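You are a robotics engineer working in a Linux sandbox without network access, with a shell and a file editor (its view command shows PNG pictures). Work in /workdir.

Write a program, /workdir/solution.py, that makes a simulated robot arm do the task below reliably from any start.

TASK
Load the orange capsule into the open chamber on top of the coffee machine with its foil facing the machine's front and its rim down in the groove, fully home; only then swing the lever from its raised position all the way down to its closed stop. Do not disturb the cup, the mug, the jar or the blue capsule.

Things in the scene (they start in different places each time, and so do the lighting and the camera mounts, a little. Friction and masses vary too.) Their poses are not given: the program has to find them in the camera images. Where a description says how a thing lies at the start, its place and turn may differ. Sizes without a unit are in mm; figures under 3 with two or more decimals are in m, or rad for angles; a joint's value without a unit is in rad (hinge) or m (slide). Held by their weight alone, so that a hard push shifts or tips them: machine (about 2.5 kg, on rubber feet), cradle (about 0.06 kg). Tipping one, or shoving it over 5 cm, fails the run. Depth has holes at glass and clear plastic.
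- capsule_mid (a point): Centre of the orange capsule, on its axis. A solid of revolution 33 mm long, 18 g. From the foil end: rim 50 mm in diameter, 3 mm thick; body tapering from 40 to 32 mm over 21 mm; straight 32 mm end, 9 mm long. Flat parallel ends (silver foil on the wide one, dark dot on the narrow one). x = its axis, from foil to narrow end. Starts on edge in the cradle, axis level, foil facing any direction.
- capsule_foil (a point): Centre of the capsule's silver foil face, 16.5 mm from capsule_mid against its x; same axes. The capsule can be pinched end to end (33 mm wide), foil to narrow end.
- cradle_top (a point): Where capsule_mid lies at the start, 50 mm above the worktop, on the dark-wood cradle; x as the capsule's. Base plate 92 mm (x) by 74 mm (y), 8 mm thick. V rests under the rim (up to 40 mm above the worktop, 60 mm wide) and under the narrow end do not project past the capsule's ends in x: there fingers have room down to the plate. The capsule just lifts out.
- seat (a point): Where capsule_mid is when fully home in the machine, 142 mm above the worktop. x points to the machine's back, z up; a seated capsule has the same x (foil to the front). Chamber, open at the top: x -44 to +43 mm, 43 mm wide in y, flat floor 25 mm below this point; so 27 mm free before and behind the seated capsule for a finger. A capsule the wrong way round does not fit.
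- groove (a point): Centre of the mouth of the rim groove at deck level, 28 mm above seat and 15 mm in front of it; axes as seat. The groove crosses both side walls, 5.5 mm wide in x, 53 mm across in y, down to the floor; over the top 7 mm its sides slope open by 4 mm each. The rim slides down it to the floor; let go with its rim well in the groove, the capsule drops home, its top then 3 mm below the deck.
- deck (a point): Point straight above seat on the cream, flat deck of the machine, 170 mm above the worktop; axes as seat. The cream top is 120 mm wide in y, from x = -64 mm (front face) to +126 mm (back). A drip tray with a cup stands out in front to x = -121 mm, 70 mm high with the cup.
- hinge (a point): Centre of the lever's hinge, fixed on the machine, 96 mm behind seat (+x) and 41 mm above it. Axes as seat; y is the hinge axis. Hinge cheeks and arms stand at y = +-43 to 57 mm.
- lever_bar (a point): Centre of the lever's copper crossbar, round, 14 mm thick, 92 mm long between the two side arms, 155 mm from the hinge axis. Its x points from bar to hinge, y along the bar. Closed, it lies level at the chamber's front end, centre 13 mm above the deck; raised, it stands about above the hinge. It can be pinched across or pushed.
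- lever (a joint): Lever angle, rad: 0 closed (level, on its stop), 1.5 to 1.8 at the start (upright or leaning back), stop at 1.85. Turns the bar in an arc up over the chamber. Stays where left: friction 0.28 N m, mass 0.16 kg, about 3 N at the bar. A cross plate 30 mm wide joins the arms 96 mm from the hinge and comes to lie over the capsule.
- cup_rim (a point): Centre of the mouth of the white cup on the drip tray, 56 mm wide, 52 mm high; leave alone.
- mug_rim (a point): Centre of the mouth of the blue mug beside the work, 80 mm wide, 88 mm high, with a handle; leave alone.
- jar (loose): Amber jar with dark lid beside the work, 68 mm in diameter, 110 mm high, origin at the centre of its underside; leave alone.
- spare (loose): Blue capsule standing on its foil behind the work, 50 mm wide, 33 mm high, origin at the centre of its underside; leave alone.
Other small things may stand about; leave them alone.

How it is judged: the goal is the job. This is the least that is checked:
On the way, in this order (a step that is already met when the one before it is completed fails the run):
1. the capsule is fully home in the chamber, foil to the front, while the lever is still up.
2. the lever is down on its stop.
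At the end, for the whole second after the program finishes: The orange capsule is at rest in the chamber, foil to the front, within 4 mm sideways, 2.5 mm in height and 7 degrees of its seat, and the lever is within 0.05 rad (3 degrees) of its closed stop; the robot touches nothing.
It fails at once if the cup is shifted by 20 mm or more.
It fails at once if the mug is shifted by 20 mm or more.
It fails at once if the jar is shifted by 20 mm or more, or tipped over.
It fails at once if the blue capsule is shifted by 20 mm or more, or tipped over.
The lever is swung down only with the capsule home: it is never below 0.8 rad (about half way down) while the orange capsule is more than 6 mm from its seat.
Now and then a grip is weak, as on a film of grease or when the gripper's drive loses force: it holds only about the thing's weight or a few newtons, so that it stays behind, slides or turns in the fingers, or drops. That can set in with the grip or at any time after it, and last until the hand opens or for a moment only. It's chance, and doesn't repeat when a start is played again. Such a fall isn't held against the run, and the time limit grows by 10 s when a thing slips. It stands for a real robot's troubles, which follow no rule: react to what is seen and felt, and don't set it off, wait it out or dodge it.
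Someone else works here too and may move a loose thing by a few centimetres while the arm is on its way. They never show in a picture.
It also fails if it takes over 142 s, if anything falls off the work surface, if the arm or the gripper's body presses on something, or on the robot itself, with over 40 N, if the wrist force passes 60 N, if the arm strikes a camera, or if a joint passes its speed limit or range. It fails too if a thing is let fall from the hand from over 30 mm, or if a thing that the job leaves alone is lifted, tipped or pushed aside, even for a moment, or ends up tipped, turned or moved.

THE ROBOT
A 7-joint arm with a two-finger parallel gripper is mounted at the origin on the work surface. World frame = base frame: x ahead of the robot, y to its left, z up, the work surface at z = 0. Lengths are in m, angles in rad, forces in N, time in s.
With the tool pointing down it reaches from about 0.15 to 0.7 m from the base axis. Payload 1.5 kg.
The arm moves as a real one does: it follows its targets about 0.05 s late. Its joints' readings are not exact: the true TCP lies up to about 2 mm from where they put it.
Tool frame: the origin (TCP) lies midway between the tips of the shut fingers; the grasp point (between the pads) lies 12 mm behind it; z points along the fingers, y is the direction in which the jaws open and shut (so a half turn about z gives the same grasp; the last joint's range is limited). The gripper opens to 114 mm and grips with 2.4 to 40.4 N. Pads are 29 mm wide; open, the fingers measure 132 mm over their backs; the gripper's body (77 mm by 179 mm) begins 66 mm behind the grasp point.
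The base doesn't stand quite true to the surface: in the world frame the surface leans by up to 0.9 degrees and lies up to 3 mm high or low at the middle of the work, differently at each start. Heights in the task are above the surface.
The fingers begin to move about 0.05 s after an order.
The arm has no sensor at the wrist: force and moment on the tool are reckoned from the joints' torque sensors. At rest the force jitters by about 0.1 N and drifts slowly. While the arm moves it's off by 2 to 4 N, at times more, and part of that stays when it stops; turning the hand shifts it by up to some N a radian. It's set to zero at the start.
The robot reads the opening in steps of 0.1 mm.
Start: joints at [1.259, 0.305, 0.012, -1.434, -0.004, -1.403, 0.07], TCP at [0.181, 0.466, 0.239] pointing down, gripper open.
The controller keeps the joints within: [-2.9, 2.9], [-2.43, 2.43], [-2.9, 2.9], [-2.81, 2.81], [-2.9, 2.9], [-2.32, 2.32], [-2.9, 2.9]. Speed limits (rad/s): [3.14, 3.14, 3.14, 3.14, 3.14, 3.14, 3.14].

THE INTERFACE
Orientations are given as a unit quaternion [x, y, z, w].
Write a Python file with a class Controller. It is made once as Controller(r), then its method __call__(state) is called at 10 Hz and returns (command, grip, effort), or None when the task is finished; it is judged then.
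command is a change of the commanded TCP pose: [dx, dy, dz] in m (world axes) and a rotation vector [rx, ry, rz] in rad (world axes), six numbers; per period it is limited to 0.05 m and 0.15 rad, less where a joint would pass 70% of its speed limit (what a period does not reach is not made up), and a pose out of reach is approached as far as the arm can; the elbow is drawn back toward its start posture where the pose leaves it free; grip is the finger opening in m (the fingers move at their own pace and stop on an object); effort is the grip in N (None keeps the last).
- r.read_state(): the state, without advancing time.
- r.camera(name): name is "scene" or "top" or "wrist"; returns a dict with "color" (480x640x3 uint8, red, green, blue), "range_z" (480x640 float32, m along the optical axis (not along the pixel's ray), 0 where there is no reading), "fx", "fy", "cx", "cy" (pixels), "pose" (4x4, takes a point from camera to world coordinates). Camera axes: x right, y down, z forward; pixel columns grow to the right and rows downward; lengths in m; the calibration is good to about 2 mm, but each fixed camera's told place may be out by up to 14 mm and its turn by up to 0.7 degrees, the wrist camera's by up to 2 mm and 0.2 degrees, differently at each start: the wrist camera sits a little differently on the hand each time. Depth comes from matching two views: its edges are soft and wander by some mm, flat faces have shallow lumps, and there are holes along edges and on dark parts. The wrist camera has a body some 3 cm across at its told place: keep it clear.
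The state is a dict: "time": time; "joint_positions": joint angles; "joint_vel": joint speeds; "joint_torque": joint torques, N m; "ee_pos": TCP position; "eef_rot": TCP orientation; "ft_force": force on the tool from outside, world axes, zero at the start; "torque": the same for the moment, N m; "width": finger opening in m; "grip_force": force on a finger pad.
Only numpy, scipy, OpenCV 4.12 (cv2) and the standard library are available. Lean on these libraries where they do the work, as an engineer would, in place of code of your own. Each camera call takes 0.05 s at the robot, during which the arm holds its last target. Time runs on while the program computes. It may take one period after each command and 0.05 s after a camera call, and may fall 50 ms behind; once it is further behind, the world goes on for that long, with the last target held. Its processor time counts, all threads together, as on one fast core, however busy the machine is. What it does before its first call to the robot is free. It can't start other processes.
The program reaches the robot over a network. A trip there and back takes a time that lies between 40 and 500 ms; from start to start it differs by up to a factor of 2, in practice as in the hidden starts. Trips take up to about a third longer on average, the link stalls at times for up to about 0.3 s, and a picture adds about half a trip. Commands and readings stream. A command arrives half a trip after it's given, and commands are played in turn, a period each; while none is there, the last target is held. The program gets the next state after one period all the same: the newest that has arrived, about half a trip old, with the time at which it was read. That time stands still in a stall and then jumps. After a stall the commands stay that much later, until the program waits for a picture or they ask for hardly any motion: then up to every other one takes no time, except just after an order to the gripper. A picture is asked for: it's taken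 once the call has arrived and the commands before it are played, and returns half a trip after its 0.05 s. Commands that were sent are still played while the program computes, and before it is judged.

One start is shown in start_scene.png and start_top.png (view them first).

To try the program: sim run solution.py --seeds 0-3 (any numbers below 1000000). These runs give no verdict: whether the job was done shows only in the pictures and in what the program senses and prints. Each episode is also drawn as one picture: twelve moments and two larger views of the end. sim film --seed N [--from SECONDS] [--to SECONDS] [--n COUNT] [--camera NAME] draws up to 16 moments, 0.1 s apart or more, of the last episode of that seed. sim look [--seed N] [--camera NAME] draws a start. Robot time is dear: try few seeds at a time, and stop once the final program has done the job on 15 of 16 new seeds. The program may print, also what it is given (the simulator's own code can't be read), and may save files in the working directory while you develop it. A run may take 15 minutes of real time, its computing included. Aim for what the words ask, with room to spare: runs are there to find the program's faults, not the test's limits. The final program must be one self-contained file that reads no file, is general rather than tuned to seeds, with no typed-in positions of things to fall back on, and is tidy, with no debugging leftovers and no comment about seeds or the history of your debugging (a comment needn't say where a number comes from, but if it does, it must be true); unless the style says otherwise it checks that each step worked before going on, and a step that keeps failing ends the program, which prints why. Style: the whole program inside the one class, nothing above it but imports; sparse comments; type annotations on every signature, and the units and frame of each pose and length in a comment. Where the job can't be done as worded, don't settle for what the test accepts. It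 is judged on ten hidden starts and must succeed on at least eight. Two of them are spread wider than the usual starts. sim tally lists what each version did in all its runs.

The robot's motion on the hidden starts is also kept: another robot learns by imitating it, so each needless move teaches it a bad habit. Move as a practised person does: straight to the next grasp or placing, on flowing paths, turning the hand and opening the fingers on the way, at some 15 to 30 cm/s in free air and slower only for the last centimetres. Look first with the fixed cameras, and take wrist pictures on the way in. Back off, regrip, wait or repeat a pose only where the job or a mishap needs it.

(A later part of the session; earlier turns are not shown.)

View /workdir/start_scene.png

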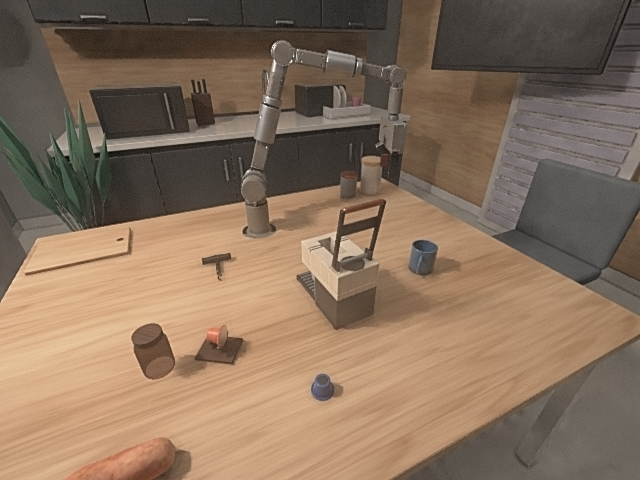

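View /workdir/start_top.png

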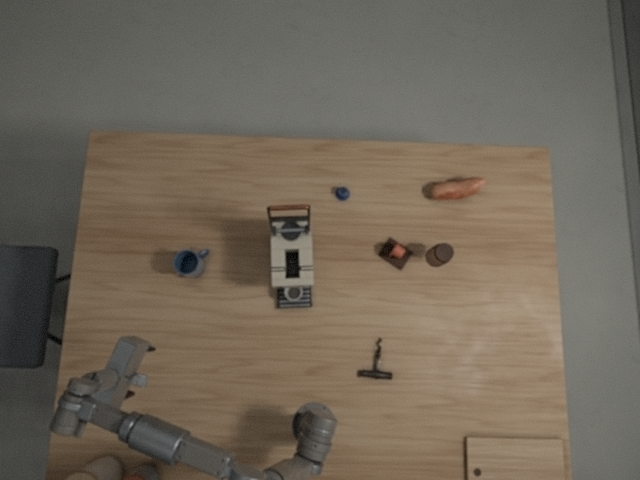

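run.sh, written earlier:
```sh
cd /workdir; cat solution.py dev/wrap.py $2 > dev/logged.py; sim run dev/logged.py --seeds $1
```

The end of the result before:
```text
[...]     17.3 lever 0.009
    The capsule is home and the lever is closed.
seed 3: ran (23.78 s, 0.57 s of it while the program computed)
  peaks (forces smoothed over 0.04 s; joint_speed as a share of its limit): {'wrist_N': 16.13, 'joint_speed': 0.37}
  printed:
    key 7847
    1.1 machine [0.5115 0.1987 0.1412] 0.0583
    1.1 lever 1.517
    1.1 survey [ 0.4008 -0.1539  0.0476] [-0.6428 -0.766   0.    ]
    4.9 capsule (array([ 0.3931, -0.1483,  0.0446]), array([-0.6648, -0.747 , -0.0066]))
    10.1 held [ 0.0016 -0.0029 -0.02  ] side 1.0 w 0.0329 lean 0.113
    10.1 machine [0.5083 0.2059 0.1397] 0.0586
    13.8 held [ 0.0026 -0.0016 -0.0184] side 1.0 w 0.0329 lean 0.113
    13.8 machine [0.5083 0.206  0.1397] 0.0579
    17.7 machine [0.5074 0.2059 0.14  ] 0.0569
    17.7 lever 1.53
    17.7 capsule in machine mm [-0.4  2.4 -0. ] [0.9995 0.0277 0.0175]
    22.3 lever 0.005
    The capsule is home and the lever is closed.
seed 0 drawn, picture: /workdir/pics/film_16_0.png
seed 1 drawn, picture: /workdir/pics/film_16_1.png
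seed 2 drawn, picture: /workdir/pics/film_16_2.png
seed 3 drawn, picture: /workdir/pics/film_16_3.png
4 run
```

```bash
cd /workdir; python3 dev/log.py 7847 5 9.3 23;echo; python3 dev/log.py 7235 4 3.8 6.8; cat > /tmp/h.py <<'E'
from off import *
for k in (7235,7824,3964,7847):
  for i in range(2,6):
    c,v=load(k,i); T=np.linalg.inv(v.tool)@v.pose; print(k,i,T[:3,3],T[0,2],T[1,2],T[0,0], c._measured_pose()-c.target)
E
PYTHONPATH=dev python3 /tmp/h.py
```

View /workdir/pics/film_16_0.png

```text
9.36 [-31.9  -6.6  71.5] [-51.8 -55.8  74.5] [-0.7 -0.9 -2. ] 0 32.9 14.0
10.22 [-26.5  -5.9  67.9] [-34.5  -9.1  72.8] [-0.5 -1.4 -1.6] 0 32.9 14.0
10.33 [-18.4  -4.8  62.6] [-34.7  -8.   72.8] [-1.4 -1.3 -1.8] 0 32.9 14.0
10.40 [-8.3 -3.4 55.3] [-34.9  -7.1  72.8] [-1.   0.2 -3. ] 0 32.9 14.0
10.47 [-0.8 -2.4 47.6] [-35.   -6.6  72.8] [-2.3 -0.6 -2.1] 0 32.9 14.0
10.64 [ 4.  -1.8 39.6] [-33.2  -5.9  71.9] [-0.3 -0.6 -2.1] 0 32.9 14.0
10.72 [ 6.  -1.5 32. ] [-29.9  -5.2  69.6] [-0.8 -0.8 -1.4] 0 32.9 14.0
10.84 [ 5.9 -1.5 24.9] [-22.1  -3.3  64.2] [-0.7 -0.3 -0.7] 0 32.9 14.0
10.94 [ 5.8 -1.5 18.7] [-14.8  -2.6  58.8] [-1.2 -0.1 -2.7] 0 32.9 14.0
11.04 [ 5.7 -1.6 13.2] [-5.4 -1.4 51.1] [-1.7 -1.5 -0.8] 0 32.9 14.0
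11.08 [ 5.6 -1.6  7.7] [-2.3 -1.5 47.7] [ 0.9  0.  -2.2] 0 32.9 14.0
11.21 [ 5.5 -1.6  2.2] [ 2.8 -4.7 42.3] [-0.7 -2.  -1. ] 0 32.9 14.0
11.32 [ 5.4 -1.6 -3. ] [ 5.2 -4.  34.2] [-4.  -1.8 -2.1] 0 32.9 14.0
11.42 [ 5.3 -1.6 -6.9] [ 7.   0.6 28.1] [-2.3 -0.9 -1.7] 0 32.9 14.0
11.52 [ 5.3 -1.6 -9.3] [ 6.5  1.5 21.4] [-1.2 -1.1 -1.6] 0 32.9 14.0
11.61 [  5.3  -1.6 -10.4] [ 5.6 -0.2 15.9] [-2.7  0.6  3.3] 0 32.9 14.0
11.71 [ 5.3 -1.6 -7.2] [ 5.6  0.  13.6] [-6.9 -0.9 15.1] 0 32.9 14.0
11.81 [ 5.4 -1.6 -0.7] [4.  1.5 5.1] [-3.8 -0.3 -3.3] 0 32.9 14.0
11.94 [ 5.6 -1.6  9.1] [ 3.6 -0.3 -3.8] [-2.7  0.3 -0.9] 0 32.9 14.0
12.01 [ 5.8 -1.5 22.1] [ 3.6 -0.6 -6.7] [-5.1  0.3 -1.2] 0 32.9 14.0
12.10 [ 4.2 -1.8 34.1] [ 3.6 -0.7 -9.5] [-4.4 -0.3 -1.5] 0 32.9 14.0
12.20 [-0.1 -2.3 44.7] [  3.7  -0.8 -11.1] [-4.8  0.5 -1.1] 0 32.9 14.0
12.33 [-7.1 -3.3 53.9] [  3.6  -1.  -11.3] [-3.2  0.2 -2.1] 0 32.9 14.0
12.43 [-16.9  -4.6  61.5] [ 3.4 -1.8 -7.8] [-2.9 -0.4 -3.5] 0 32.9 14.0
12.54 [-25.3  -5.7  67.2] [ 3.5 -1.8  4.2] [-3.5  0.3 -4.3] 0 32.9 14.0
12.61 [-31.1  -6.5  71. ] [ 3.5 -1.8 13.4] [-4.2 -0.8 -5.1] 0 32.9 14.0
12.71 [-34.2  -6.9  73. ] [ 6.7 -2.3 28.9] [-0.4 -0.9 -2.7] 0 32.9 14.0
12.82 [-34.6  -6.9  73.3] [ 3.9 -4.9 42.5] [-0.8  0.5 -2.8] 0 32.9 14.0
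12.92 [-34.6  -6.9  73.3] [-1.2 -5.5 53.5] [ 1.3 -1.6 -2.8] 0 32.9 14.0
13.03 [-31.9  -6.6  71.5] [-12.4  -4.6  62.1] [-0.4  0.4 -1.2] 0 32.9 14.0
13.90 [-26.5  -6.   68. ] [-34.4  -8.1  73.2] [-1.1  0.4 -2. ] 0 32.9 14.0
13.93 [-18.3  -5.1  62.7] [-34.5  -8.   73.2] [-0.6  0.4 -1.5] 0 32.9 14.0
14.07 [-8.5 -4.  55.4] [-34.7  -7.4  73.2] [-0.8  0.9 -2. ] 0 32.9 14.0
14.20 [-1.5 -3.2 47.6] [-34.8  -7.   73.2] [-0.4  0.8 -1.8] 0 32.9 14.0
14.28 [ 2.9 -2.7 39.7] [-34.7  -6.9  72.7] [-0.5 -0.9 -2.2] 0 32.9 14.0
14.40 [ 4.5 -2.5 32.2] [-32.1  -6.1  69.1] [-1.1 -1.2 -2.2] 0 32.9 14.0
14.48 [ 4.4 -2.5 25.2] [-26.6  -4.4  65.8] [-2.3  0.6 -2.2] 0 32.9 14.0
14.59 [ 4.3 -2.5 19.2] [-16.8  -1.6  59.4] [-1.9 -0.3 -1.3] 0 32.9 14.0
14.68 [ 4.2 -2.5 13.7] [-7.8 -1.3 52.3] [-0.7 -0.4 -2.2] 0 32.9 14.0
14.79 [ 4.1 -2.5  8.2] [-0.1 -3.1 43.6] [-0.2 -2.  -1.8] 0 32.9 14.0
14.90 [ 4.  -2.5  2.7] [ 3.3 -4.2 37.1] [-2.7 -0.9 -2. ] 0 32.9 14.0
15.00 [ 3.9 -2.5 -2.3] [ 5.9 -2.5 32.2] [-1.4 -1.5 -2.2] 0 32.9 14.0
15.10 [ 3.9 -2.5 -5.9] [ 6.3 -2.6 26.3] [ 0.3 -1.2 -1.3] 0 32.9 14.0
15.18 [ 3.9 -2.5 -8.1] [ 5.4 -2.6 21.1] [-0.   0.2 -0.7] 0 32.9 14.0
15.26 [ 3.8 -2.5 -9. ] [ 4.8 -0.3 16.4] [-0.   2.1 -0.7] 0 32.9 14.0
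15.38 [ 3.8 -2.5 -9. ] [ 3.4 -0.9  8.5] [-0.9 -0.8 -1.6] 45 32.9 14.0
15.49 [ 3.8 -2.5 -9. ] [ 3.3 -1.6  2.3] [-1.1  0.  -2.1] 45 32.9 14.0
15.59 [ 3.3 -2.4 -5.8] [ 3.3 -1.1 -2.7] [-1.6  0.3 -0.4] 45 32.9 14.0
15.64 [ 2.3 -2.1  0.6] [ 3.3 -0.9 -4.7] [ 0.2  0.3 -0.4] 45 32.9 14.0
15.79 [ 0.8 -1.6 10.2] [ 3.3 -1.6 -8.6] [ 0.3 -1.  -0.7] 45 32.9 14.0
15.88 [-1.2 -1.  23.1] [ 3.3 -1.6 -9.4] [-1.1 -0.7 -0.5] 45 32.9 14.0
15.99 [-3.8 -0.5 38.9] [ 4.2 -3.  -9.4] [-0.1 -1.8 -1. ] 45 38.4 0.0
16.07 [-7.1 -0.1 58.4] [ 4.5 -4.4 -9.4] [-0.7 -0.5 -3.9] 0 43.8 0.0
16.20 [-11.1   0.1  81.6] [ 3.9 -5.8 -9.2] [ 0.5 -0.  -1.7] 0 44.9 0.0
16.30 [-12.3   0.1 107.8] [ 0.6 -4.9 -4.8] [ 0.3 -0.8 -2.6] 0 45.0 0.0
16.39 [ -8.8   0.1 133.8] [-0.8 -3.3  4.7] [ 0.1 -0.1 -1.3] 0 45.0 0.0
16.50 [ -0.4   0.1 158.9] [-2.3 -1.7 20.1] [-0.4  0.6 -1.8] 0 45.0 0.0
16.59 [ 12.5   0.2 182.8] [-4.3 -0.6 35.5] [-0.3 -0.1 -3.5] 0 45.0 0.0
16.70 [ 23.1   0.2 200.3] [-7.8  0.1 56.8] [ 1.2 -1.6 -2.5] 0 38.9 0.0
16.79 [ 30.1   0.2 211.9] [-11.3  -0.1  77.9] [-0.4  0.4 -3.8] 0 29.1 0.0
16.90 [ 33.5   0.2 217.5] [-13.2   0.3 106.3] [-1.   0.6 -0.8] 0 16.9 0.0
16.99 [ 38.5   0.2 217.7] [-10.7   2.4 130.6] [ 1.4 -0.2 -1.7] 0 6.6 0.0
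17.85 [ 48.4   0.2 218.2] [ 32.4   0.5 217.9] [-0.7  0.8 -1.9] 0 0.5 0.0
17.92 [ 63.4   0.2 218.9] [ 32.6   0.4 217.6] [-0.3  0.  -0.9] 0 0.5 0.0
18.04 [ 83.4   0.1 219.8] [ 33.    0.4 217.2] [-0.8 -1.8 -1.3] 0 0.5 0.0
18.13 [100.1   0.1 218.4] [ 33.1   0.3 217.1] [ 0.6 -1.3 -0.4] 0 0.5 0.0
18.25 [111.8   0.1 213.5] [ 35.1   0.9 217.3] [-0.9 -1.2 -1.4] 0 0.5 0.0
18.33 [118.4   0.1 205.2] [ 40.    2.2 217.5] [-0.8 -1.3 -1.5] 0 0.5 0.0
18.47 [116.5   0.  196.2] [ 55.6   2.7 218.3] [-0.8 -0.2 -2.4] 0 0.5 0.0
18.57 [108.9   0.  188.7] [ 69.2   1.4 218.9] [-3.6 -1.7 -2. ] 0 0.5 0.0
18.63 [ 97.5   0.  183.6] [ 83.9   2.9 219.4] [-0.3 -0.6 -1.4] 0 0.5 0.0
18.76 [ 82.3  -0.  180.5] [104.1   1.9 215.9] [ 0.1  0.2 -1.4] 0 0.5 0.0
18.85 [ 66.6  -0.  177.5] [113.5  -1.3 210.4] [ 0.4 -0.2 -1.6] 0 0.5 0.0
18.97 [ 51.   -0.  174.7] [120.6   0.5 202.1] [-0.7 -0.2  0.7] 0 0.5 0.0
19.07 [ 35.2  -0.  172.6] [115.6   0.6 189.6] [ 0.8 -0.7 -2.2] 0 0.5 0.0
19.14 [ 19.4  -0.  170.7] [109.6   0.1 183.8] [ 0.5 -1.1 -2.2] 0 0.5 0.0
19.27 [  4.4  -0.  166.8] [ 97.4  -0.  180.5] [ 0.8 -1.9  1.1] 0 0.5 1.0
19.37 [ -9.2  -0.  160.3] [ 82.5   0.1 177.8] [ 0.2 -1.3 -1.1] 0 0.5 0.9
19.41 [-21.   -0.  150.6] [ 76.3   0.1 176.5] [ 3.1 -0.7 -0.6] 0 0.5 0.9
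19.56 [-30.8  -0.  138.4] [ 54.3   0.2 170.8] [ 4.7 -1.4 -4.6] 0 0.5 1.3
19.67 [-38.9  -0.  124.9] [ 37.8   0.3 167.9] [ 5.5  0.7 -4.1] 0 0.5 1.7
19.77 [-45.4  -0.  111.1] [ 23.    0.2 165.5] [ 6.2 -1.1 -5.3] 0 0.5 2.0
19.85 [-50.3   0.   97.8] [ 10.3  -0.1 162.4] [ 4.2 -0.4 -2.5] 0 0.5 1.1
19.91 [-53.9   0.   85.6] [  0.5   0.3 159.6] [-0.4  0.6 -1. ] 0 0.5 0.5
20.06 [-56.2   0.   74.8] [-17.7   0.9 147.1] [-0.4  0.4 -1.7] 0 0.5 0.5
20.17 [-57.6   0.   65.9] [-28.2   0.9 133.8] [-0.3 -1.1  0.8] 0 0.5 0.8
20.27 [-58.4   0.   58.9] [-36.8   0.9 120.1] [-0.1 -0.8  0.1] 0 0.5 0.7
20.35 [-58.7   0.   53.3] [-42.7   0.9 108.6] [-0.2  0.9 -0.6] 0 0.5 0.7
20.47 [-58.9   0.   49.3] [-48.8   0.9  93.2] [-0.8 -1.  -0.6] 0 0.5 0.7
20.54 [-58.9   0.   46.6] [-51.6   0.9  84.1] [-0.2 -1.8 -0. ] 0 0.5 0.7
20.65 [-58.9   0.   44.9] [-54.2   0.9  73. ] [-0.5  0.1 -0.1] 0 0.5 0.5
20.76 [-59.    0.   44.3] [-55.7   0.9  64.5] [-1.1 -1.6 -1.7] 0 0.5 0.5
20.83 [-59.    0.   44.3] [-56.3   0.9  60.2] [ 0.1 -0.  -1.2] 0 0.5 0.5
20.96 [-59.    0.   49.3] [-57.3   0.8  53.8] [ 0.3  0.4 -0.5] 0 0.5 0.4
21.04 [-59.    0.   59.3] [-57.7   0.7  50.2] [0.2 0.  0.5] 0 0.5 0.6
21.16 [-59.   0.  73.] [-57.8   0.7  47.7] [-0.7 -0.3  4.4] 0 0.5 2.6
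21.24 [-59.    0.   86.8] [-57.8   0.7  47.5] [-1.4 -0.6  8.6] 0 0.5 4.2
21.33 [-59.    0.   95.5] [-57.8   0.7  47.5] [-1.1 -0.6  9.3] 0 0.5 4.5
21.46 [-59.    0.   99.3] [-57.8   0.7  47.5] [-0.7 -0.9  9. ] 0 0.5 4.4
21.55 [-59.    0.   99.3] [-58.6   0.4  48.2] [ 1.4 -0.7 -0.9] 0 0.5 0.4

4.42 [-132.   180.6  -33. ] [-130.5  181.5  -24. ] [ 2.8 -2.9 -2.5] 66 66.0 0.0
4.49 [-133.7  180.8  -42.6] [-130.7  181.8  -24.1] [ 3.5 -2.9 -1. ] 66 66.0 0.0
4.63 [-135.3  181.   -55.4] [-130.5  181.7  -24.2] [ 2.8 -3.  -0.7] 66 66.0 0.0
4.72 [-136.2  181.1  -68.2] [-130.5  181.6  -24.2] [ 2.8 -2.8 -0.3] 66 66.0 0.0
4.83 [-136.2  181.3  -81.2] [-130.4  183.3  -25.8] [ 3.6 -2.3 -0.7] 66 66.0 0.0
4.92 [-136.1  181.4  -93.1] [-130.4  184.   -30.3] [ 4.  -0.7 -1. ] 66 66.0 0.0
5.03 [-136.1  181.5 -101.6] [-134.1  181.6  -38.3] [ 4.5 -2.5  1.2] 66 66.0 0.0
5.13 [-136.1  181.5 -107. ] [-134.9  181.7  -48.8] [ 3.6 -2.7  0.1] 66 66.0 0.0
5.20 [-136.1  181.5 -109. ] [-136.   181.5  -56.1] [ 3.3 -2.3 -0.7] 66 66.0 0.0
5.33 [-136.1  181.5 -109. ] [-135.9  181.9  -71.8] [ 2.1 -2.2 -0.6] 0 66.0 0.0
5.42 [-136.1  181.5 -109. ] [-136.3  181.9  -83.7] [ 4.  -3.8 -0.3] 0 66.0 0.0
5.53 [-136.1  181.5 -109. ] [-136.7  181.9  -96.1] [ 3.7 -2.8 -1.2] 0 66.0 0.0
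5.63 [-136.1  181.5 -109. ] [-136.9  181.5 -103.9] [ 2.9 -2.2 -1.1] 0 66.0 0.0
5.72 [-136.1  181.5 -109. ] [-136.9  181.4 -107.8] [ 5.3 -2.6 -1.1] 0 66.0 0.0
5.79 [-136.1  181.5 -109. ] [-136.8  181.4 -109.3] [ 3.5 -1.8 -0.7] 0 66.0 0.0
5.94 [-136.1  181.5 -109. ] [-136.7  181.3 -110.5] [ 4.3 -2.9 -0.8] 0 55.6 0.0
6.03 [-136.1  181.5 -109. ] [-136.9  181.2 -111.3] [ 3.3 -1.6 -0.6] 0 45.5 0.0
6.12 [-136.1  181.5 -109. ] [-137.   181.1 -111.9] [ 3.2 -1.4 -1.8] 0 36.1 0.0
6.22 [-136.1  181.5 -104.5] [-137.   181.1 -111.7] [ 4.5 -2.4 -1.4] 0 33.0 13.9
6.29 [-136.1  181.4  -95.5] [-136.9  181.2 -111.2] [ 3.9 -1.7 -1.5] 0 33.0 13.9
6.42 [-135.5  180.2  -82.1] [-136.6  181.4 -110.3] [ 3.4 -2.2 -0.4] 0 33.0 13.9
6.53 [-133.7  176.9  -64.2] [-136.5  181.5 -109.9] [ 3.6 -2.5 -0.6] 0 33.0 13.9
6.63 [-130.4  171.3  -46.5] [-136.5  181.6 -109.7] [ 3.1 -2.2 -0.5] 0 33.0 13.9
6.73 [-125.6  163.1  -29.2] [-136.5  181.6 -108.8] [ 3.6 -2.3 -1.9] 0 33.0 13.9
Traceback (most recent call last):
  File "/tmp/h.py", line 1, in <module>
    from off import *
  File "/workdir/dev/off.py", line 2, in <module>
    from u import *
  File "/workdir/dev/u.py", line 1, in <module>
    import pickle,cv2,numpy as np
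ModuleNotFoundError: No module named 'cv2'
```

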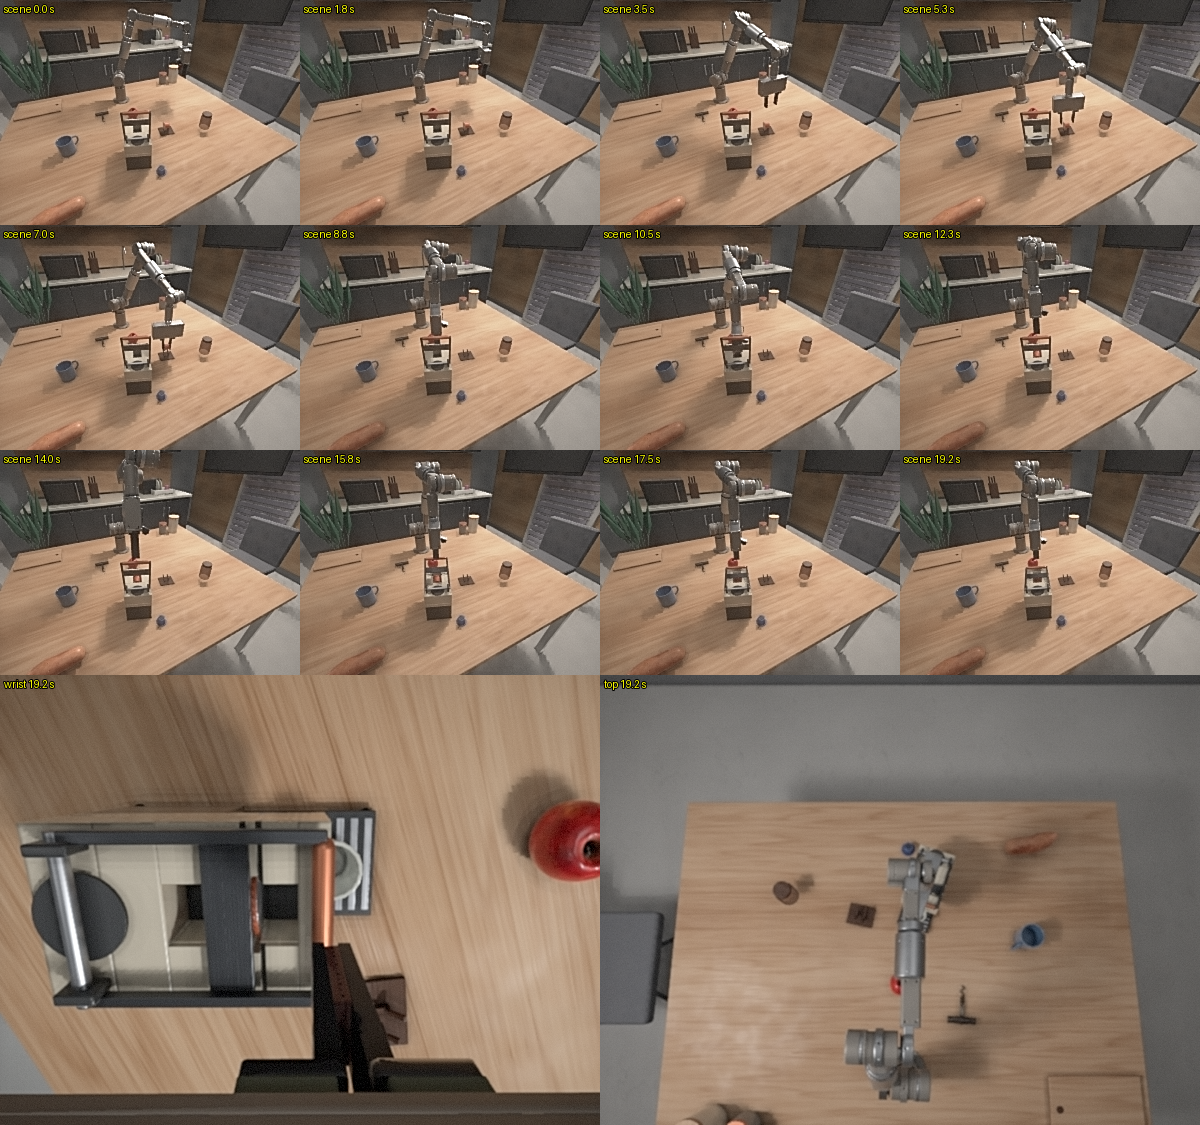

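```bash
cd /workdir; cp /tmp/h.py dev/h.py; python3 dev/h.py; python3 dev/t2.py 7235 7824; python3 dev/show.py 7235:2,3 7824:2,3 3964:2,3; python3 dev/log.py 7235 4 9.5 11.5; echo; python3 dev/log.py 3964 4 4.5 6.5; echo; python3 dev/log.py 3964 4 9.5 11.4
```

View /workdir/pics/w.png

```text
7235 2 [ 0.0843 -0.0091 -0.165 ] -0.2912786306010977 -0.0024743648731994166 -0.009448445805553986 [-0.001   0.0014  0.     -0.0056  0.0011  0.0001]
7235 3 [ 0.0877 -0.014  -0.1658] -0.2928703405074379 -0.005595602560440236 -0.007769371603686941 [-0.      0.0025  0.0002 -0.0017  0.001   0.0026]
7235 4 [ 0.0825 -0.0115 -0.1665] -0.2969332954831713 -0.001836932639425598 -0.00022812045209079436 [-0.001   0.0025  0.0017 -0.0029  0.0013  0.0037]
7235 5 [ 0.0822 -0.0149 -0.1608] -0.29280862335504626 0.0010945437166217582 0.0012289705695214292 [-0.0004  0.0006 -0.0016 -0.004  -0.0018 -0.0003]
7824 2 [ 0.0825 -0.0143 -0.1656] -0.2920549388192879 0.0028264985168921543 -0.0008603853585528717 [-0.0005  0.0003  0.0005 -0.0028  0.0003 -0.0007]
7824 3 [ 0.0841 -0.015  -0.1647] -0.29265578263316727 0.002651872083252172 0.0021145604660601767 [-0.0006 -0.     -0.0003 -0.0038  0.0009  0.0005]
7824 4 [ 0.0844 -0.0161 -0.1651] -0.2929029104853139 0.0043372873361359025 0.001710591946889252 [-0.0012  0.0009  0.0004 -0.0023 -0.0009 -0.0001]
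7824 5 [ 0.0834 -0.0144 -0.1609] -0.29242356906842515 -0.002225237553201699 -0.00029928014166567276 [-0.0009  0.0003 -0.0017 -0.0036  0.0029 -0.0005]
3964 2 [ 0.0842 -0.0134 -0.1658] -0.29291689555061323 -0.0025220855382947953 0.003822510553104413 [-0.0004 -0.0001  0.0015 -0.0078  0.0024  0.0019]
3964 3 [ 0.0802 -0.0137 -0.1644] -0.29441993182166826 -0.000632385708004865 -0.005707648924888258 [ 0.0004  0.0011  0.002   0.0024 -0.005  -0.0003]
3964 4 [ 0.0828 -0.0146 -0.165 ] -0.2929183459017481 0.011028816998435463 -0.0014887723562035673 [-0.0015  0.0004  0.0008 -0.0039 -0.0005  0.0003]
3964 5 [ 0.0837 -0.0142 -0.161 ] -0.29254072273493653 -0.001911860260533833 -0.0008877414248239135 [-0.0005  0.0009 -0.0018 -0.0042  0.0025 -0.0004]
7847 2 [ 0.0808 -0.0139 -0.1647] -0.292654171787972 0.0008909280331099055 0.0028383796064604945 [-0.0001  0.0011 -0.0002 -0.0043  0.0024 -0.0009]
7847 3 [ 0.0844 -0.0166 -0.1654] -0.2929118428514456 0.0019073474447689127 0.0049243678946636 [-0.0002 -0.0017 -0.0002 -0.0022  0.0005  0.0009]
7847 4 [ 0.085  -0.0152 -0.164 ] -0.29229661313510164 0.0014487845784095937 0.0029014287183109894 [ 0.0002 -0.0012 -0.0001 -0.0048 -0.0008 -0.0005]
7847 5 [ 0.0826 -0.0166 -0.1639] -0.2921360342379018 0.0032559338832394836 -0.0054139091196719474 [-0.0013  0.0004  0.0019 -0.0037 -0.0034 -0.0014]
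[ 0.0054 -0.0006 -0.0208]
[ 0.0003 -0.001  -0.0003] [ 0.9996 -0.0287 -0.0022]
[ 0.0005 -0.0031 -0.0198]
[ 0.0014 -0.0006  0.0004] [ 0.9992  0.035  -0.019 ]
9.54 [-0.7  5.  24.7] [-27.7   4.1  63.8] [-0.1 -8.3 -0.5] 0 33.0 13.9
9.66 [-0.7  5.  18.3] [-19.2   4.5  57.7] [ 0.2 -8.7 -0.2] 0 33.0 13.9
9.76 [-0.7  5.  12.8] [-11.3   4.7  51.7] [ 0.2 -7.5  0.1] 0 33.0 13.9
9.83 [-0.7  5.   7.3] [-6.9  4.9 44.9] [ 1.  -6.4 -0.6] 0 33.0 13.9
9.96 [-0.7  5.   1.8] [ 0.3  5.5 35.9] [ 0.7 -9.4 -0.4] 0 33.0 13.9
10.05 [-0.7  5.  -3.7] [ 1.4  5.6 29.5] [-0.2 -5.7  0.2] 0 33.0 13.9
10.15 [-0.7  5.  -9.2] [-0.1  5.2 22.4] [ 1.5 -6.9  0.5] 0 33.0 13.9
10.22 [ -0.7   5.  -13.5] [-1.1  4.5 18.1] [ 1.3 -9.4 -0.6] 0 33.0 13.9
10.36 [ -0.7   5.  -16.4] [-0.4  1.5  9.9] [ 0.9 -9.8  0.9] 0 33.0 13.9
10.42 [ -0.7   5.  -18. ] [-0.8  2.1  6.5] [ 0.6 -8.8  0.2] 0 33.0 13.9
10.55 [ -0.7   5.  -18.1] [-0.7  2.  -0.9] [-0.2 -8.8  0.7] 0 33.0 13.9
10.63 [ -0.7   5.  -18.1] [-0.6  2.  -5.5] [ 1.6 -9.9  0. ] 45 33.0 13.9
10.73 [ -0.7   5.  -18.1] [ -0.8   2.1 -10.8] [ -0.3 -10.2   0.2] 45 33.0 14.0
10.84 [ -0.7   4.8 -14.9] [ -0.9   2.2 -14.8] [  0.1 -10.4   1.6] 45 33.0 14.0
10.95 [-0.6  4.2 -8.4] [ -0.8   2.2 -17.3] [  0.7 -10.9  -1.1] 45 33.0 14.0
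11.03 [-0.5  3.4  1.3] [ -0.6   2.1 -18.3] [  0.4 -10.9   1.4] 45 33.0 15.5
11.15 [-0.4  2.3 14.2] [ -0.1   4.3 -19.7] [ 0.8 -9.5 -2.2] 45 34.3 0.0
11.25 [-0.3  1.2 27.8] [  2.2   5.  -20.2] [ 2.6 -9.4 -0.1] 45 42.5 0.4
11.36 [-0.2  0.4 45. ] [  0.2   5.3 -20.8] [  1.7 -11.   -4.6] 0 44.7 2.0
11.42 [-0.1 -0.1 66.1] [ -1.5   5.3 -19.7] [  3.1 -11.   -3.9] 0 44.9 1.6

4.54 [  1.9 383.3 -85.3] [  9.2 387.4 -33.1] [-1.  -0.7  2. ] 66 66.0 0.0
4.63 [  2.  383.2 -95.7] [  6.6 385.1 -41.8] [-0.6 -0.7  1.3] 66 66.0 0.0
4.74 [   2.1  383.2 -102.8] [  2.3 383.7 -54.7] [-1.6 -0.3 -0.1] 66 66.0 0.0
4.84 [   2.1  383.2 -106.7] [  0.8 384.2 -64.5] [-1.6 -1.1  1.4] 66 66.0 0.0
4.93 [   2.1  383.2 -107.4] [  0.6 384.9 -74.9] [-2.8 -1.   0.4] 66 66.0 0.0
5.01 [   2.1  383.2 -107.4] [  0.9 384.8 -84.8] [-1.2  0.2 -1.1] 0 66.0 0.0
5.13 [   2.1  383.2 -107.4] [  1.1 384.  -97.9] [-1.6 -1.5  0.6] 0 66.0 0.0
5.24 [   2.1  383.2 -107.4] [   1.4  383.6 -104.8] [-2.6 -1.2  0.6] 0 66.0 0.0
5.34 [   2.1  383.2 -107.4] [   1.6  383.3 -107.5] [-2.  -1.1  0.9] 0 66.0 0.0
5.45 [   2.1  383.2 -107.4] [   1.8  383.1 -109. ] [-2.3 -0.4  0.3] 0 63.5 0.0
5.54 [   2.1  383.2 -107.4] [   1.4  382.7 -110.3] [-2.3 -1.   0.6] 0 54.7 0.0
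5.64 [   2.1  383.2 -107.4] [   1.1  382.5 -111.2] [-1.8 -0.6  0.5] 0 43.6 0.0
5.75 [   2.1  383.2 -102.9] [   1.4  382.7 -110.3] [-1.5 -1.6  0.3] 0 33.0 13.9
5.83 [  2.  383.3 -93.9] [   1.5  382.9 -109.5] [-1.6 -1.5  1.2] 0 33.0 13.9
5.94 [  1.7 381.5 -80.8] [   1.7  383.1 -108.7] [-2.2 -0.4  0.6] 0 33.0 13.9
6.04 [  1.1 376.  -63.9] [   1.8  383.2 -108.2] [-1.9 -0.1 -0.2] 0 33.0 13.9
6.14 [  0.3 366.7 -48.1] [   1.7  383.3 -107. ] [-0.6 -0.6 -0.7] 0 33.0 13.9
6.24 [ -0.7 353.4 -33.3] [   0.5  382.2 -102. ] [ 0.3 -1.1 -2.3] 0 33.0 13.9
6.31 [ -1.9 337.8 -19.5] [ -0.7 381.3 -95.7] [-0.3 -2.  -2. ] 0 33.0 13.9
6.43 [ -3.2 321.5  -6.6] [  0.3 380.3 -77.6] [-2.4 -1.1 -1.1] 0 33.0 13.9

9.52 [ 2.1  3.1 34. ] [-23.5   6.   66.6] [ 0.2 -1.5 -0.3] 0 33.0 13.9
9.61 [ 2.2  3.1 26.7] [-17.8   5.5  61.2] [ 0.9 -0.1  0.9] 0 33.0 13.9
9.62 [ 2.1  3.1 20.2] [-17.1   5.4  60.6] [-0.4 -0.4  1.1] 0 33.0 13.9
9.77 [ 2.1  3.1 14.7] [-5.9  4.6 49.2] [-0.  -1.  -1.2] 0 33.0 13.9
9.92 [2.  3.1 9.2] [ 1.3  3.4 41.1] [ 0.4 -1.4 -1. ] 0 33.0 13.9
10.00 [1.9 3.1 3.7] [ 2.4  3.2 36.6] [-1.7 -0.7  1.3] 0 33.0 13.9
10.10 [ 1.9  3.1 -1.8] [ 2.4  2.8 28.7] [-0.4 -1.2 -0.1] 0 33.0 13.9
10.22 [ 1.8  3.1 -6.6] [ 2.5  2.9 20.7] [-0.4 -0.8  0.4] 0 33.0 13.9
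10.28 [  1.8   3.1 -10. ] [ 2.5  2.7 16.8] [-0.8 -1.   0.3] 0 33.0 13.9
10.37 [  1.8   3.1 -12. ] [ 2.4  1.8 12.2] [-0.1 -2.4 -0. ] 0 33.0 13.9
10.47 [  1.8   3.1 -12.7] [2.3 1.4 6. ] [-0.9 -1.4 -1.2] 0 33.0 13.9
10.61 [  1.8   3.1 -12.7] [ 2.   1.7 -1.4] [ 0.4 -1.7 -0.5] 45 33.0 13.9
10.68 [  1.8   3.1 -12.7] [ 1.7  1.8 -5.2] [ 0.9 -0.3  0. ] 45 33.0 13.9
10.81 [ 1.5  2.9 -9.4] [  1.6   1.8 -10. ] [ 1.2 -2.5  0.3] 45 33.0 14.0
10.88 [ 1.   2.5 -3. ] [  1.5   1.8 -11.6] [-0.5 -2.7 -0.9] 45 33.0 14.0
11.01 [0.3 2.  6.7] [  1.5   1.8 -12.9] [ 1.5 -3.7  0.1] 45 33.0 14.0
11.08 [-0.7  1.2 19.7] [  1.4   4.4 -13.3] [1.1 0.9 0.6] 45 36.2 0.0
11.21 [-2.1  0.6 34.6] [  1.3   7.6 -13.5] [ 0.  -1.9  0.6] 45 44.2 0.0
11.28 [-4.2  0.1 53.2] [  0.4   6.1 -13.3] [0.3 0.1 1.8] 0 44.8 0.0
```

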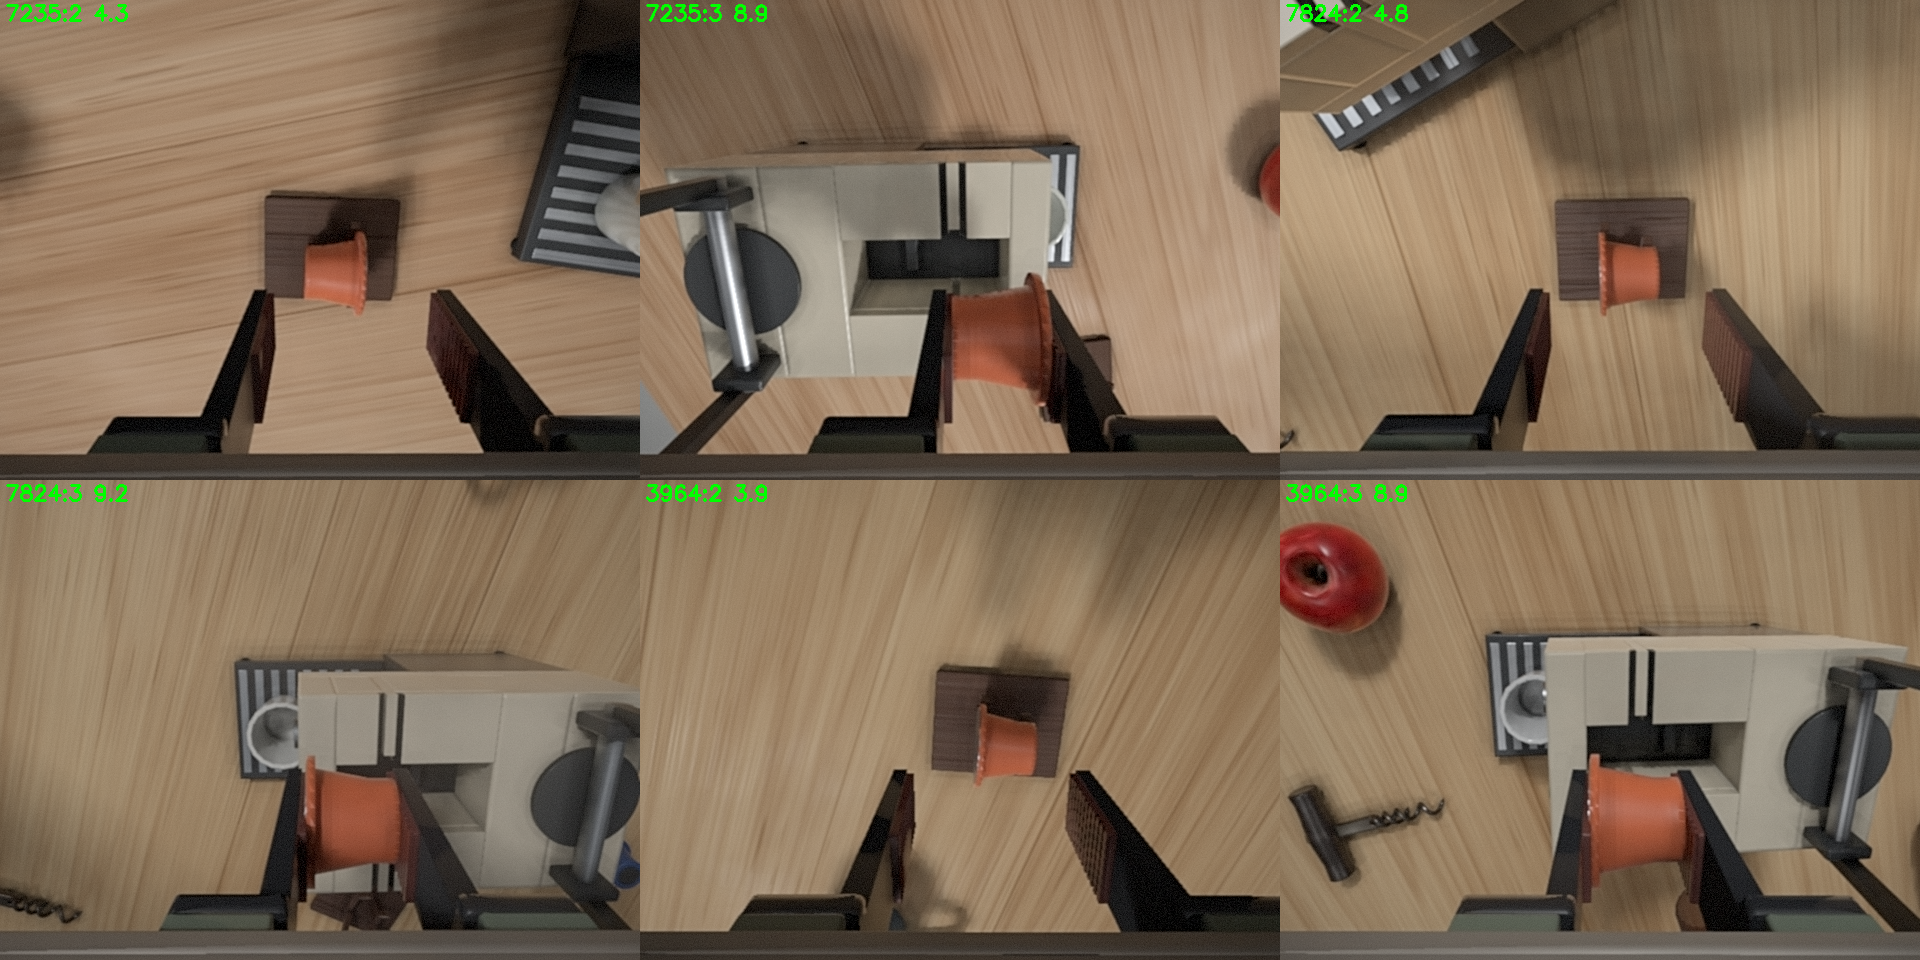

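```bash
cd /workdir; cat > /tmp/e.py <<'E'
from ed import *
rep('''    FINGER = 0.009  # m thick
''','''    FINGER = 0.009  # m thick
    # The wrist camera's told frame; m, tool frame.
    MOUNT = np.array([[0.0, -0.95622, -0.29265, 0.0833],
                      [1.0, 0.0, 0.0, -0.0145],
                      [0.0, -0.29265, 0.95622, -0.1640],
                      [0.0, 0.0, 0.0, 1.0]])
''')
rep("np.array([0.181, 0.466, 0.239])","np.array([0.1807, 0.4662, 0.2385])")
rep('''        view.tool = self._frame(reached)
''','''        # The state is a little newer than the picture, so the wrist camera tells where the tool was.
        view.tool = view.pose @ np.linalg.inv(self.MOUNT) if name == "wrist" else self._frame(reached)
''')
rep('''        points = top.points[self._loose(top) & (top.height < 0.15)]
''','''        # Both cameras' views of the capsule together place things better than the top one alone.
        correction = (centre - group[0][0]) * [1, 1, 0]
        points = top.points[self._loose(top) & (top.height < 0.15)] + correction
        self.machine[:3, 3] += correction
''')
rep("self._machine_pose([-0.04, 0.0, 0.088],","self._machine_pose([-0.035, -0.008 * self.side, 0.09],")
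rep('''        points = np.array([self._on_lever(self.lever, radius) for radius in (0.085, 0.11, self.LEVER)])
''','''        angle = max(self.lever - 0.02, 1.49)  # allows for the top camera's error
        points = np.array([self._on_lever(angle, radius) for radius in (0.085, 0.11, self.LEVER)])
''')
meth('_force_guard','''
    def _force_guard(self, limit: float) -> Callable[[], bool]:
        """A test for a change in the force on the tool: a lasting `limit` N, or twice that at once."""
        tare, recent = self.state["ft_force"], deque([0.0], maxlen=3)

        def exceeded() -> bool:
            recent.append(np.linalg.norm(self.state["ft_force"] - tare))
            return min(recent) > limit or recent[-1] > 2 * limit

        return exceeded
''')
rep("from itertools","from collections import deque\nfrom itertools")
rep("self.NEAR, self._force_guard(12.0)","self.NEAR, self._force_guard(8.0)")
rep("self._force_guard(20.0)","self._force_guard(16.0)")
E
PYTHONPATH=dev python3 /tmp/e.py; sh dev/run.sh 4-9
```

```text
seed 4: ran (19.48 s, 0.53 s of it while the program computed)
  peaks (forces smoothed over 0.04 s; joint_speed as a share of its limit): {'wrist_N': 16.01, 'joint_speed': 0.51}
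  printed:
    key 5190
    1.1 machine [ 0.4897 -0.2236  0.1425] -0.302
    1.1 lever 1.634
    1.1 survey [0.5988 0.1496 0.0492] [-0.342  -0.9397  0.    ]
    4.4 capsule (array([0.5982, 0.15  , 0.0499]), array([-0.3935, -0.9193, -0.0073]))
    9.2 held [ 0.0016 -0.0009 -0.019 ] side 1.0 w 0.0331 lean 0.005
    9.2 machine [ 0.4994 -0.2219  0.1437] -0.2904
    13.3 machine [ 0.4993 -0.2221  0.1438] -0.2918
    13.3 lever 1.601
    13.3 capsule in machine mm [ 0.  -0.8  0.1] [ 0.9993  0.0277 -0.0244]
    18.0 lever 0.003
    The capsule is home and the lever is closed.
seed 5: ran (21.04 s, 0.52 s of it while the program computed)
  peaks (forces smoothed over 0.04 s; joint_speed as a share of its limit): {'wrist_N': 10.7, 'joint_speed': 0.53}
  printed:
    key 3966
    0.9 machine [0.4408 0.224  0.145 ] -0.1591
    0.9 lever 1.775
    0.9 survey [ 0.4436 -0.1793  0.0495] [-0.9397 -0.342   0.    ]
    4.7 capsule (array([ 0.435 , -0.175 ,  0.0452]), array([-0.92  , -0.3919,  0.0071]))
    10.8 held [-0.0014  0.     -0.0179] side -1.0 w 0.033 lean 0.0
    10.8 machine [0.4379 0.2214 0.1426] -0.156
    14.8 machine [0.4376 0.2218 0.1433] -0.1522
    14.8 lever 1.758
    14.8 capsule in machine mm [-1.8 -0.7  0.1] [ 0.9979 -0.0356 -0.0541]
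    19.5 lever -0.002
    The capsule is home and the lever is closed.
seed 6: ran (17.25 s, 0.52 s of it while the program computed)
  peaks (forces smoothed over 0.04 s; joint_speed as a share of its limit): {'wrist_N': 10.64, 'joint_speed': 0.41}
  printed:
    key 2984
    0.7 machine [ 0.4342 -0.0867  0.1435] -0.0789
    0.7 lever 1.556
    0.7 survey [0.5078 0.1746 0.0507] [ 0.766  -0.6428  0.    ]
    3.5 capsule (array([0.5065, 0.1798, 0.0535]), array([ 0.7778, -0.6283, -0.018 ]))
    7.6 held [ 0.0004 -0.0009 -0.0181] side 1.0 w 0.033 lean 0.092
    7.6 machine [ 0.436  -0.0801  0.1453] -0.0845
    11.4 machine [ 0.4352 -0.0802  0.1458] -0.0885
    11.4 lever 1.54
    11.4 capsule in machine mm [ 1.2 -0.5 -0. ] [ 1.      0.0051 -0.005 ]
    15.8 lever 0.003
    The capsule is home and the lever is closed.
seed 7: ran (20.96 s, 0.53 s of it while the program computed)
  peaks (forces smoothed over 0.04 s; joint_speed as a share of its limit): {'wrist_N': 13.16, 'joint_speed': 0.58}
  printed:
    key 3960
    1.0 machine [0.3469 0.2687 0.1423] -0.1842
    1.0 lever 1.701
    1.0 survey [ 0.545  -0.1999  0.0488] [-0.1736  0.9848  0.    ]
    5.1 capsule (array([ 0.5417, -0.1975,  0.0484]), array([-0.2427,  0.9697,  0.0289]))
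    10.6 held [ 0.0006 -0.0014 -0.0192] side -1.0 w 0.033 lean 0.0
    10.6 machine [0.3464 0.2696 0.1446] -0.1879
    14.8 machine [0.3458 0.27   0.1449] -0.192
    14.8 lever 1.687
    14.8 capsule in machine mm [-0.5 -0.4  0.2] [ 0.9999  0.0105 -0.0066]
    19.4 lever 0.003
    The capsule is home and the lever is closed.
seed 8: ran (19.45 s, 0.44 s of it while the program computed)
  peaks (forces smoothed over 0.04 s; joint_speed as a share of its limit): {'wrist_N': 12.5, 'joint_speed': 0.38}
  printed:
    key 3111
    1.2 machine [ 0.4703 -0.0732  0.1424] 0.1965
    1.2 lever 1.714
    1.2 survey [0.5103 0.1948 0.0478] [ 0.9397 -0.342   0.    ]
    4.3 capsule (array([0.5004, 0.2037, 0.0494]), array([ 0.9172, -0.3983,  0.0092]))
    9.0 held [ 0.0004 -0.0016 -0.0174] side 1.0 w 0.033 lean 0.0
    9.0 machine [ 0.4677 -0.064   0.1423] 0.2021
    13.2 machine [ 0.4673 -0.0641  0.1424] 0.1995
    13.2 lever 1.682
    13.2 capsule in machine mm [-0.   0.4  0.1] [ 0.9988  0.0176 -0.0466]
    17.9 lever 0.003
    The capsule is home and the lever is closed.
seed 9: ran (20.97 s, 0.57 s of it while the program computed)
  peaks (forces smoothed over 0.04 s; joint_speed as a share of its limit): {'wrist_N': 5.73, 'joint_speed': 0.5}
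  printed:
    key 4030
    1.0 machine [0.4197 0.3124 0.1407] 0.1892
    1.0 lever 1.804
    1.0 survey [ 0.5922 -0.2467  0.0505] [-0.6428  0.766   0.    ]
    5.2 capsule (array([ 0.5825, -0.2479,  0.0506]), array([-0.5767,  0.8161,  0.0388]))
    10.7 held [ 0.     -0.0002 -0.019 ] side -1.0 w 0.0333 lean 0.0
    10.7 machine [0.4016 0.3026 0.142 ] 0.1938
    14.8 machine [0.4014 0.3025 0.1427] 0.1931
    14.8 lever 1.772
    14.8 capsule in machine mm [-0.8 -0.  -0.4] [0.9998 0.0212 0.0024]
    19.5 lever -0.005
    The capsule is home and the lever is closed.
seed 4 drawn, picture: /workdir/pics/film_22_4.png
seed 5 drawn, picture: /workdir/pics/film_22_5.png
seed 6 drawn, picture: /workdir/pics/film_22_6.png
seed 7 drawn, picture: /workdir/pics/film_22_7.png
seed 8 drawn, picture: /workdir/pics/film_22_8.png
seed 9 drawn, picture: /workdir/pics/film_22_9.png
6 run
```

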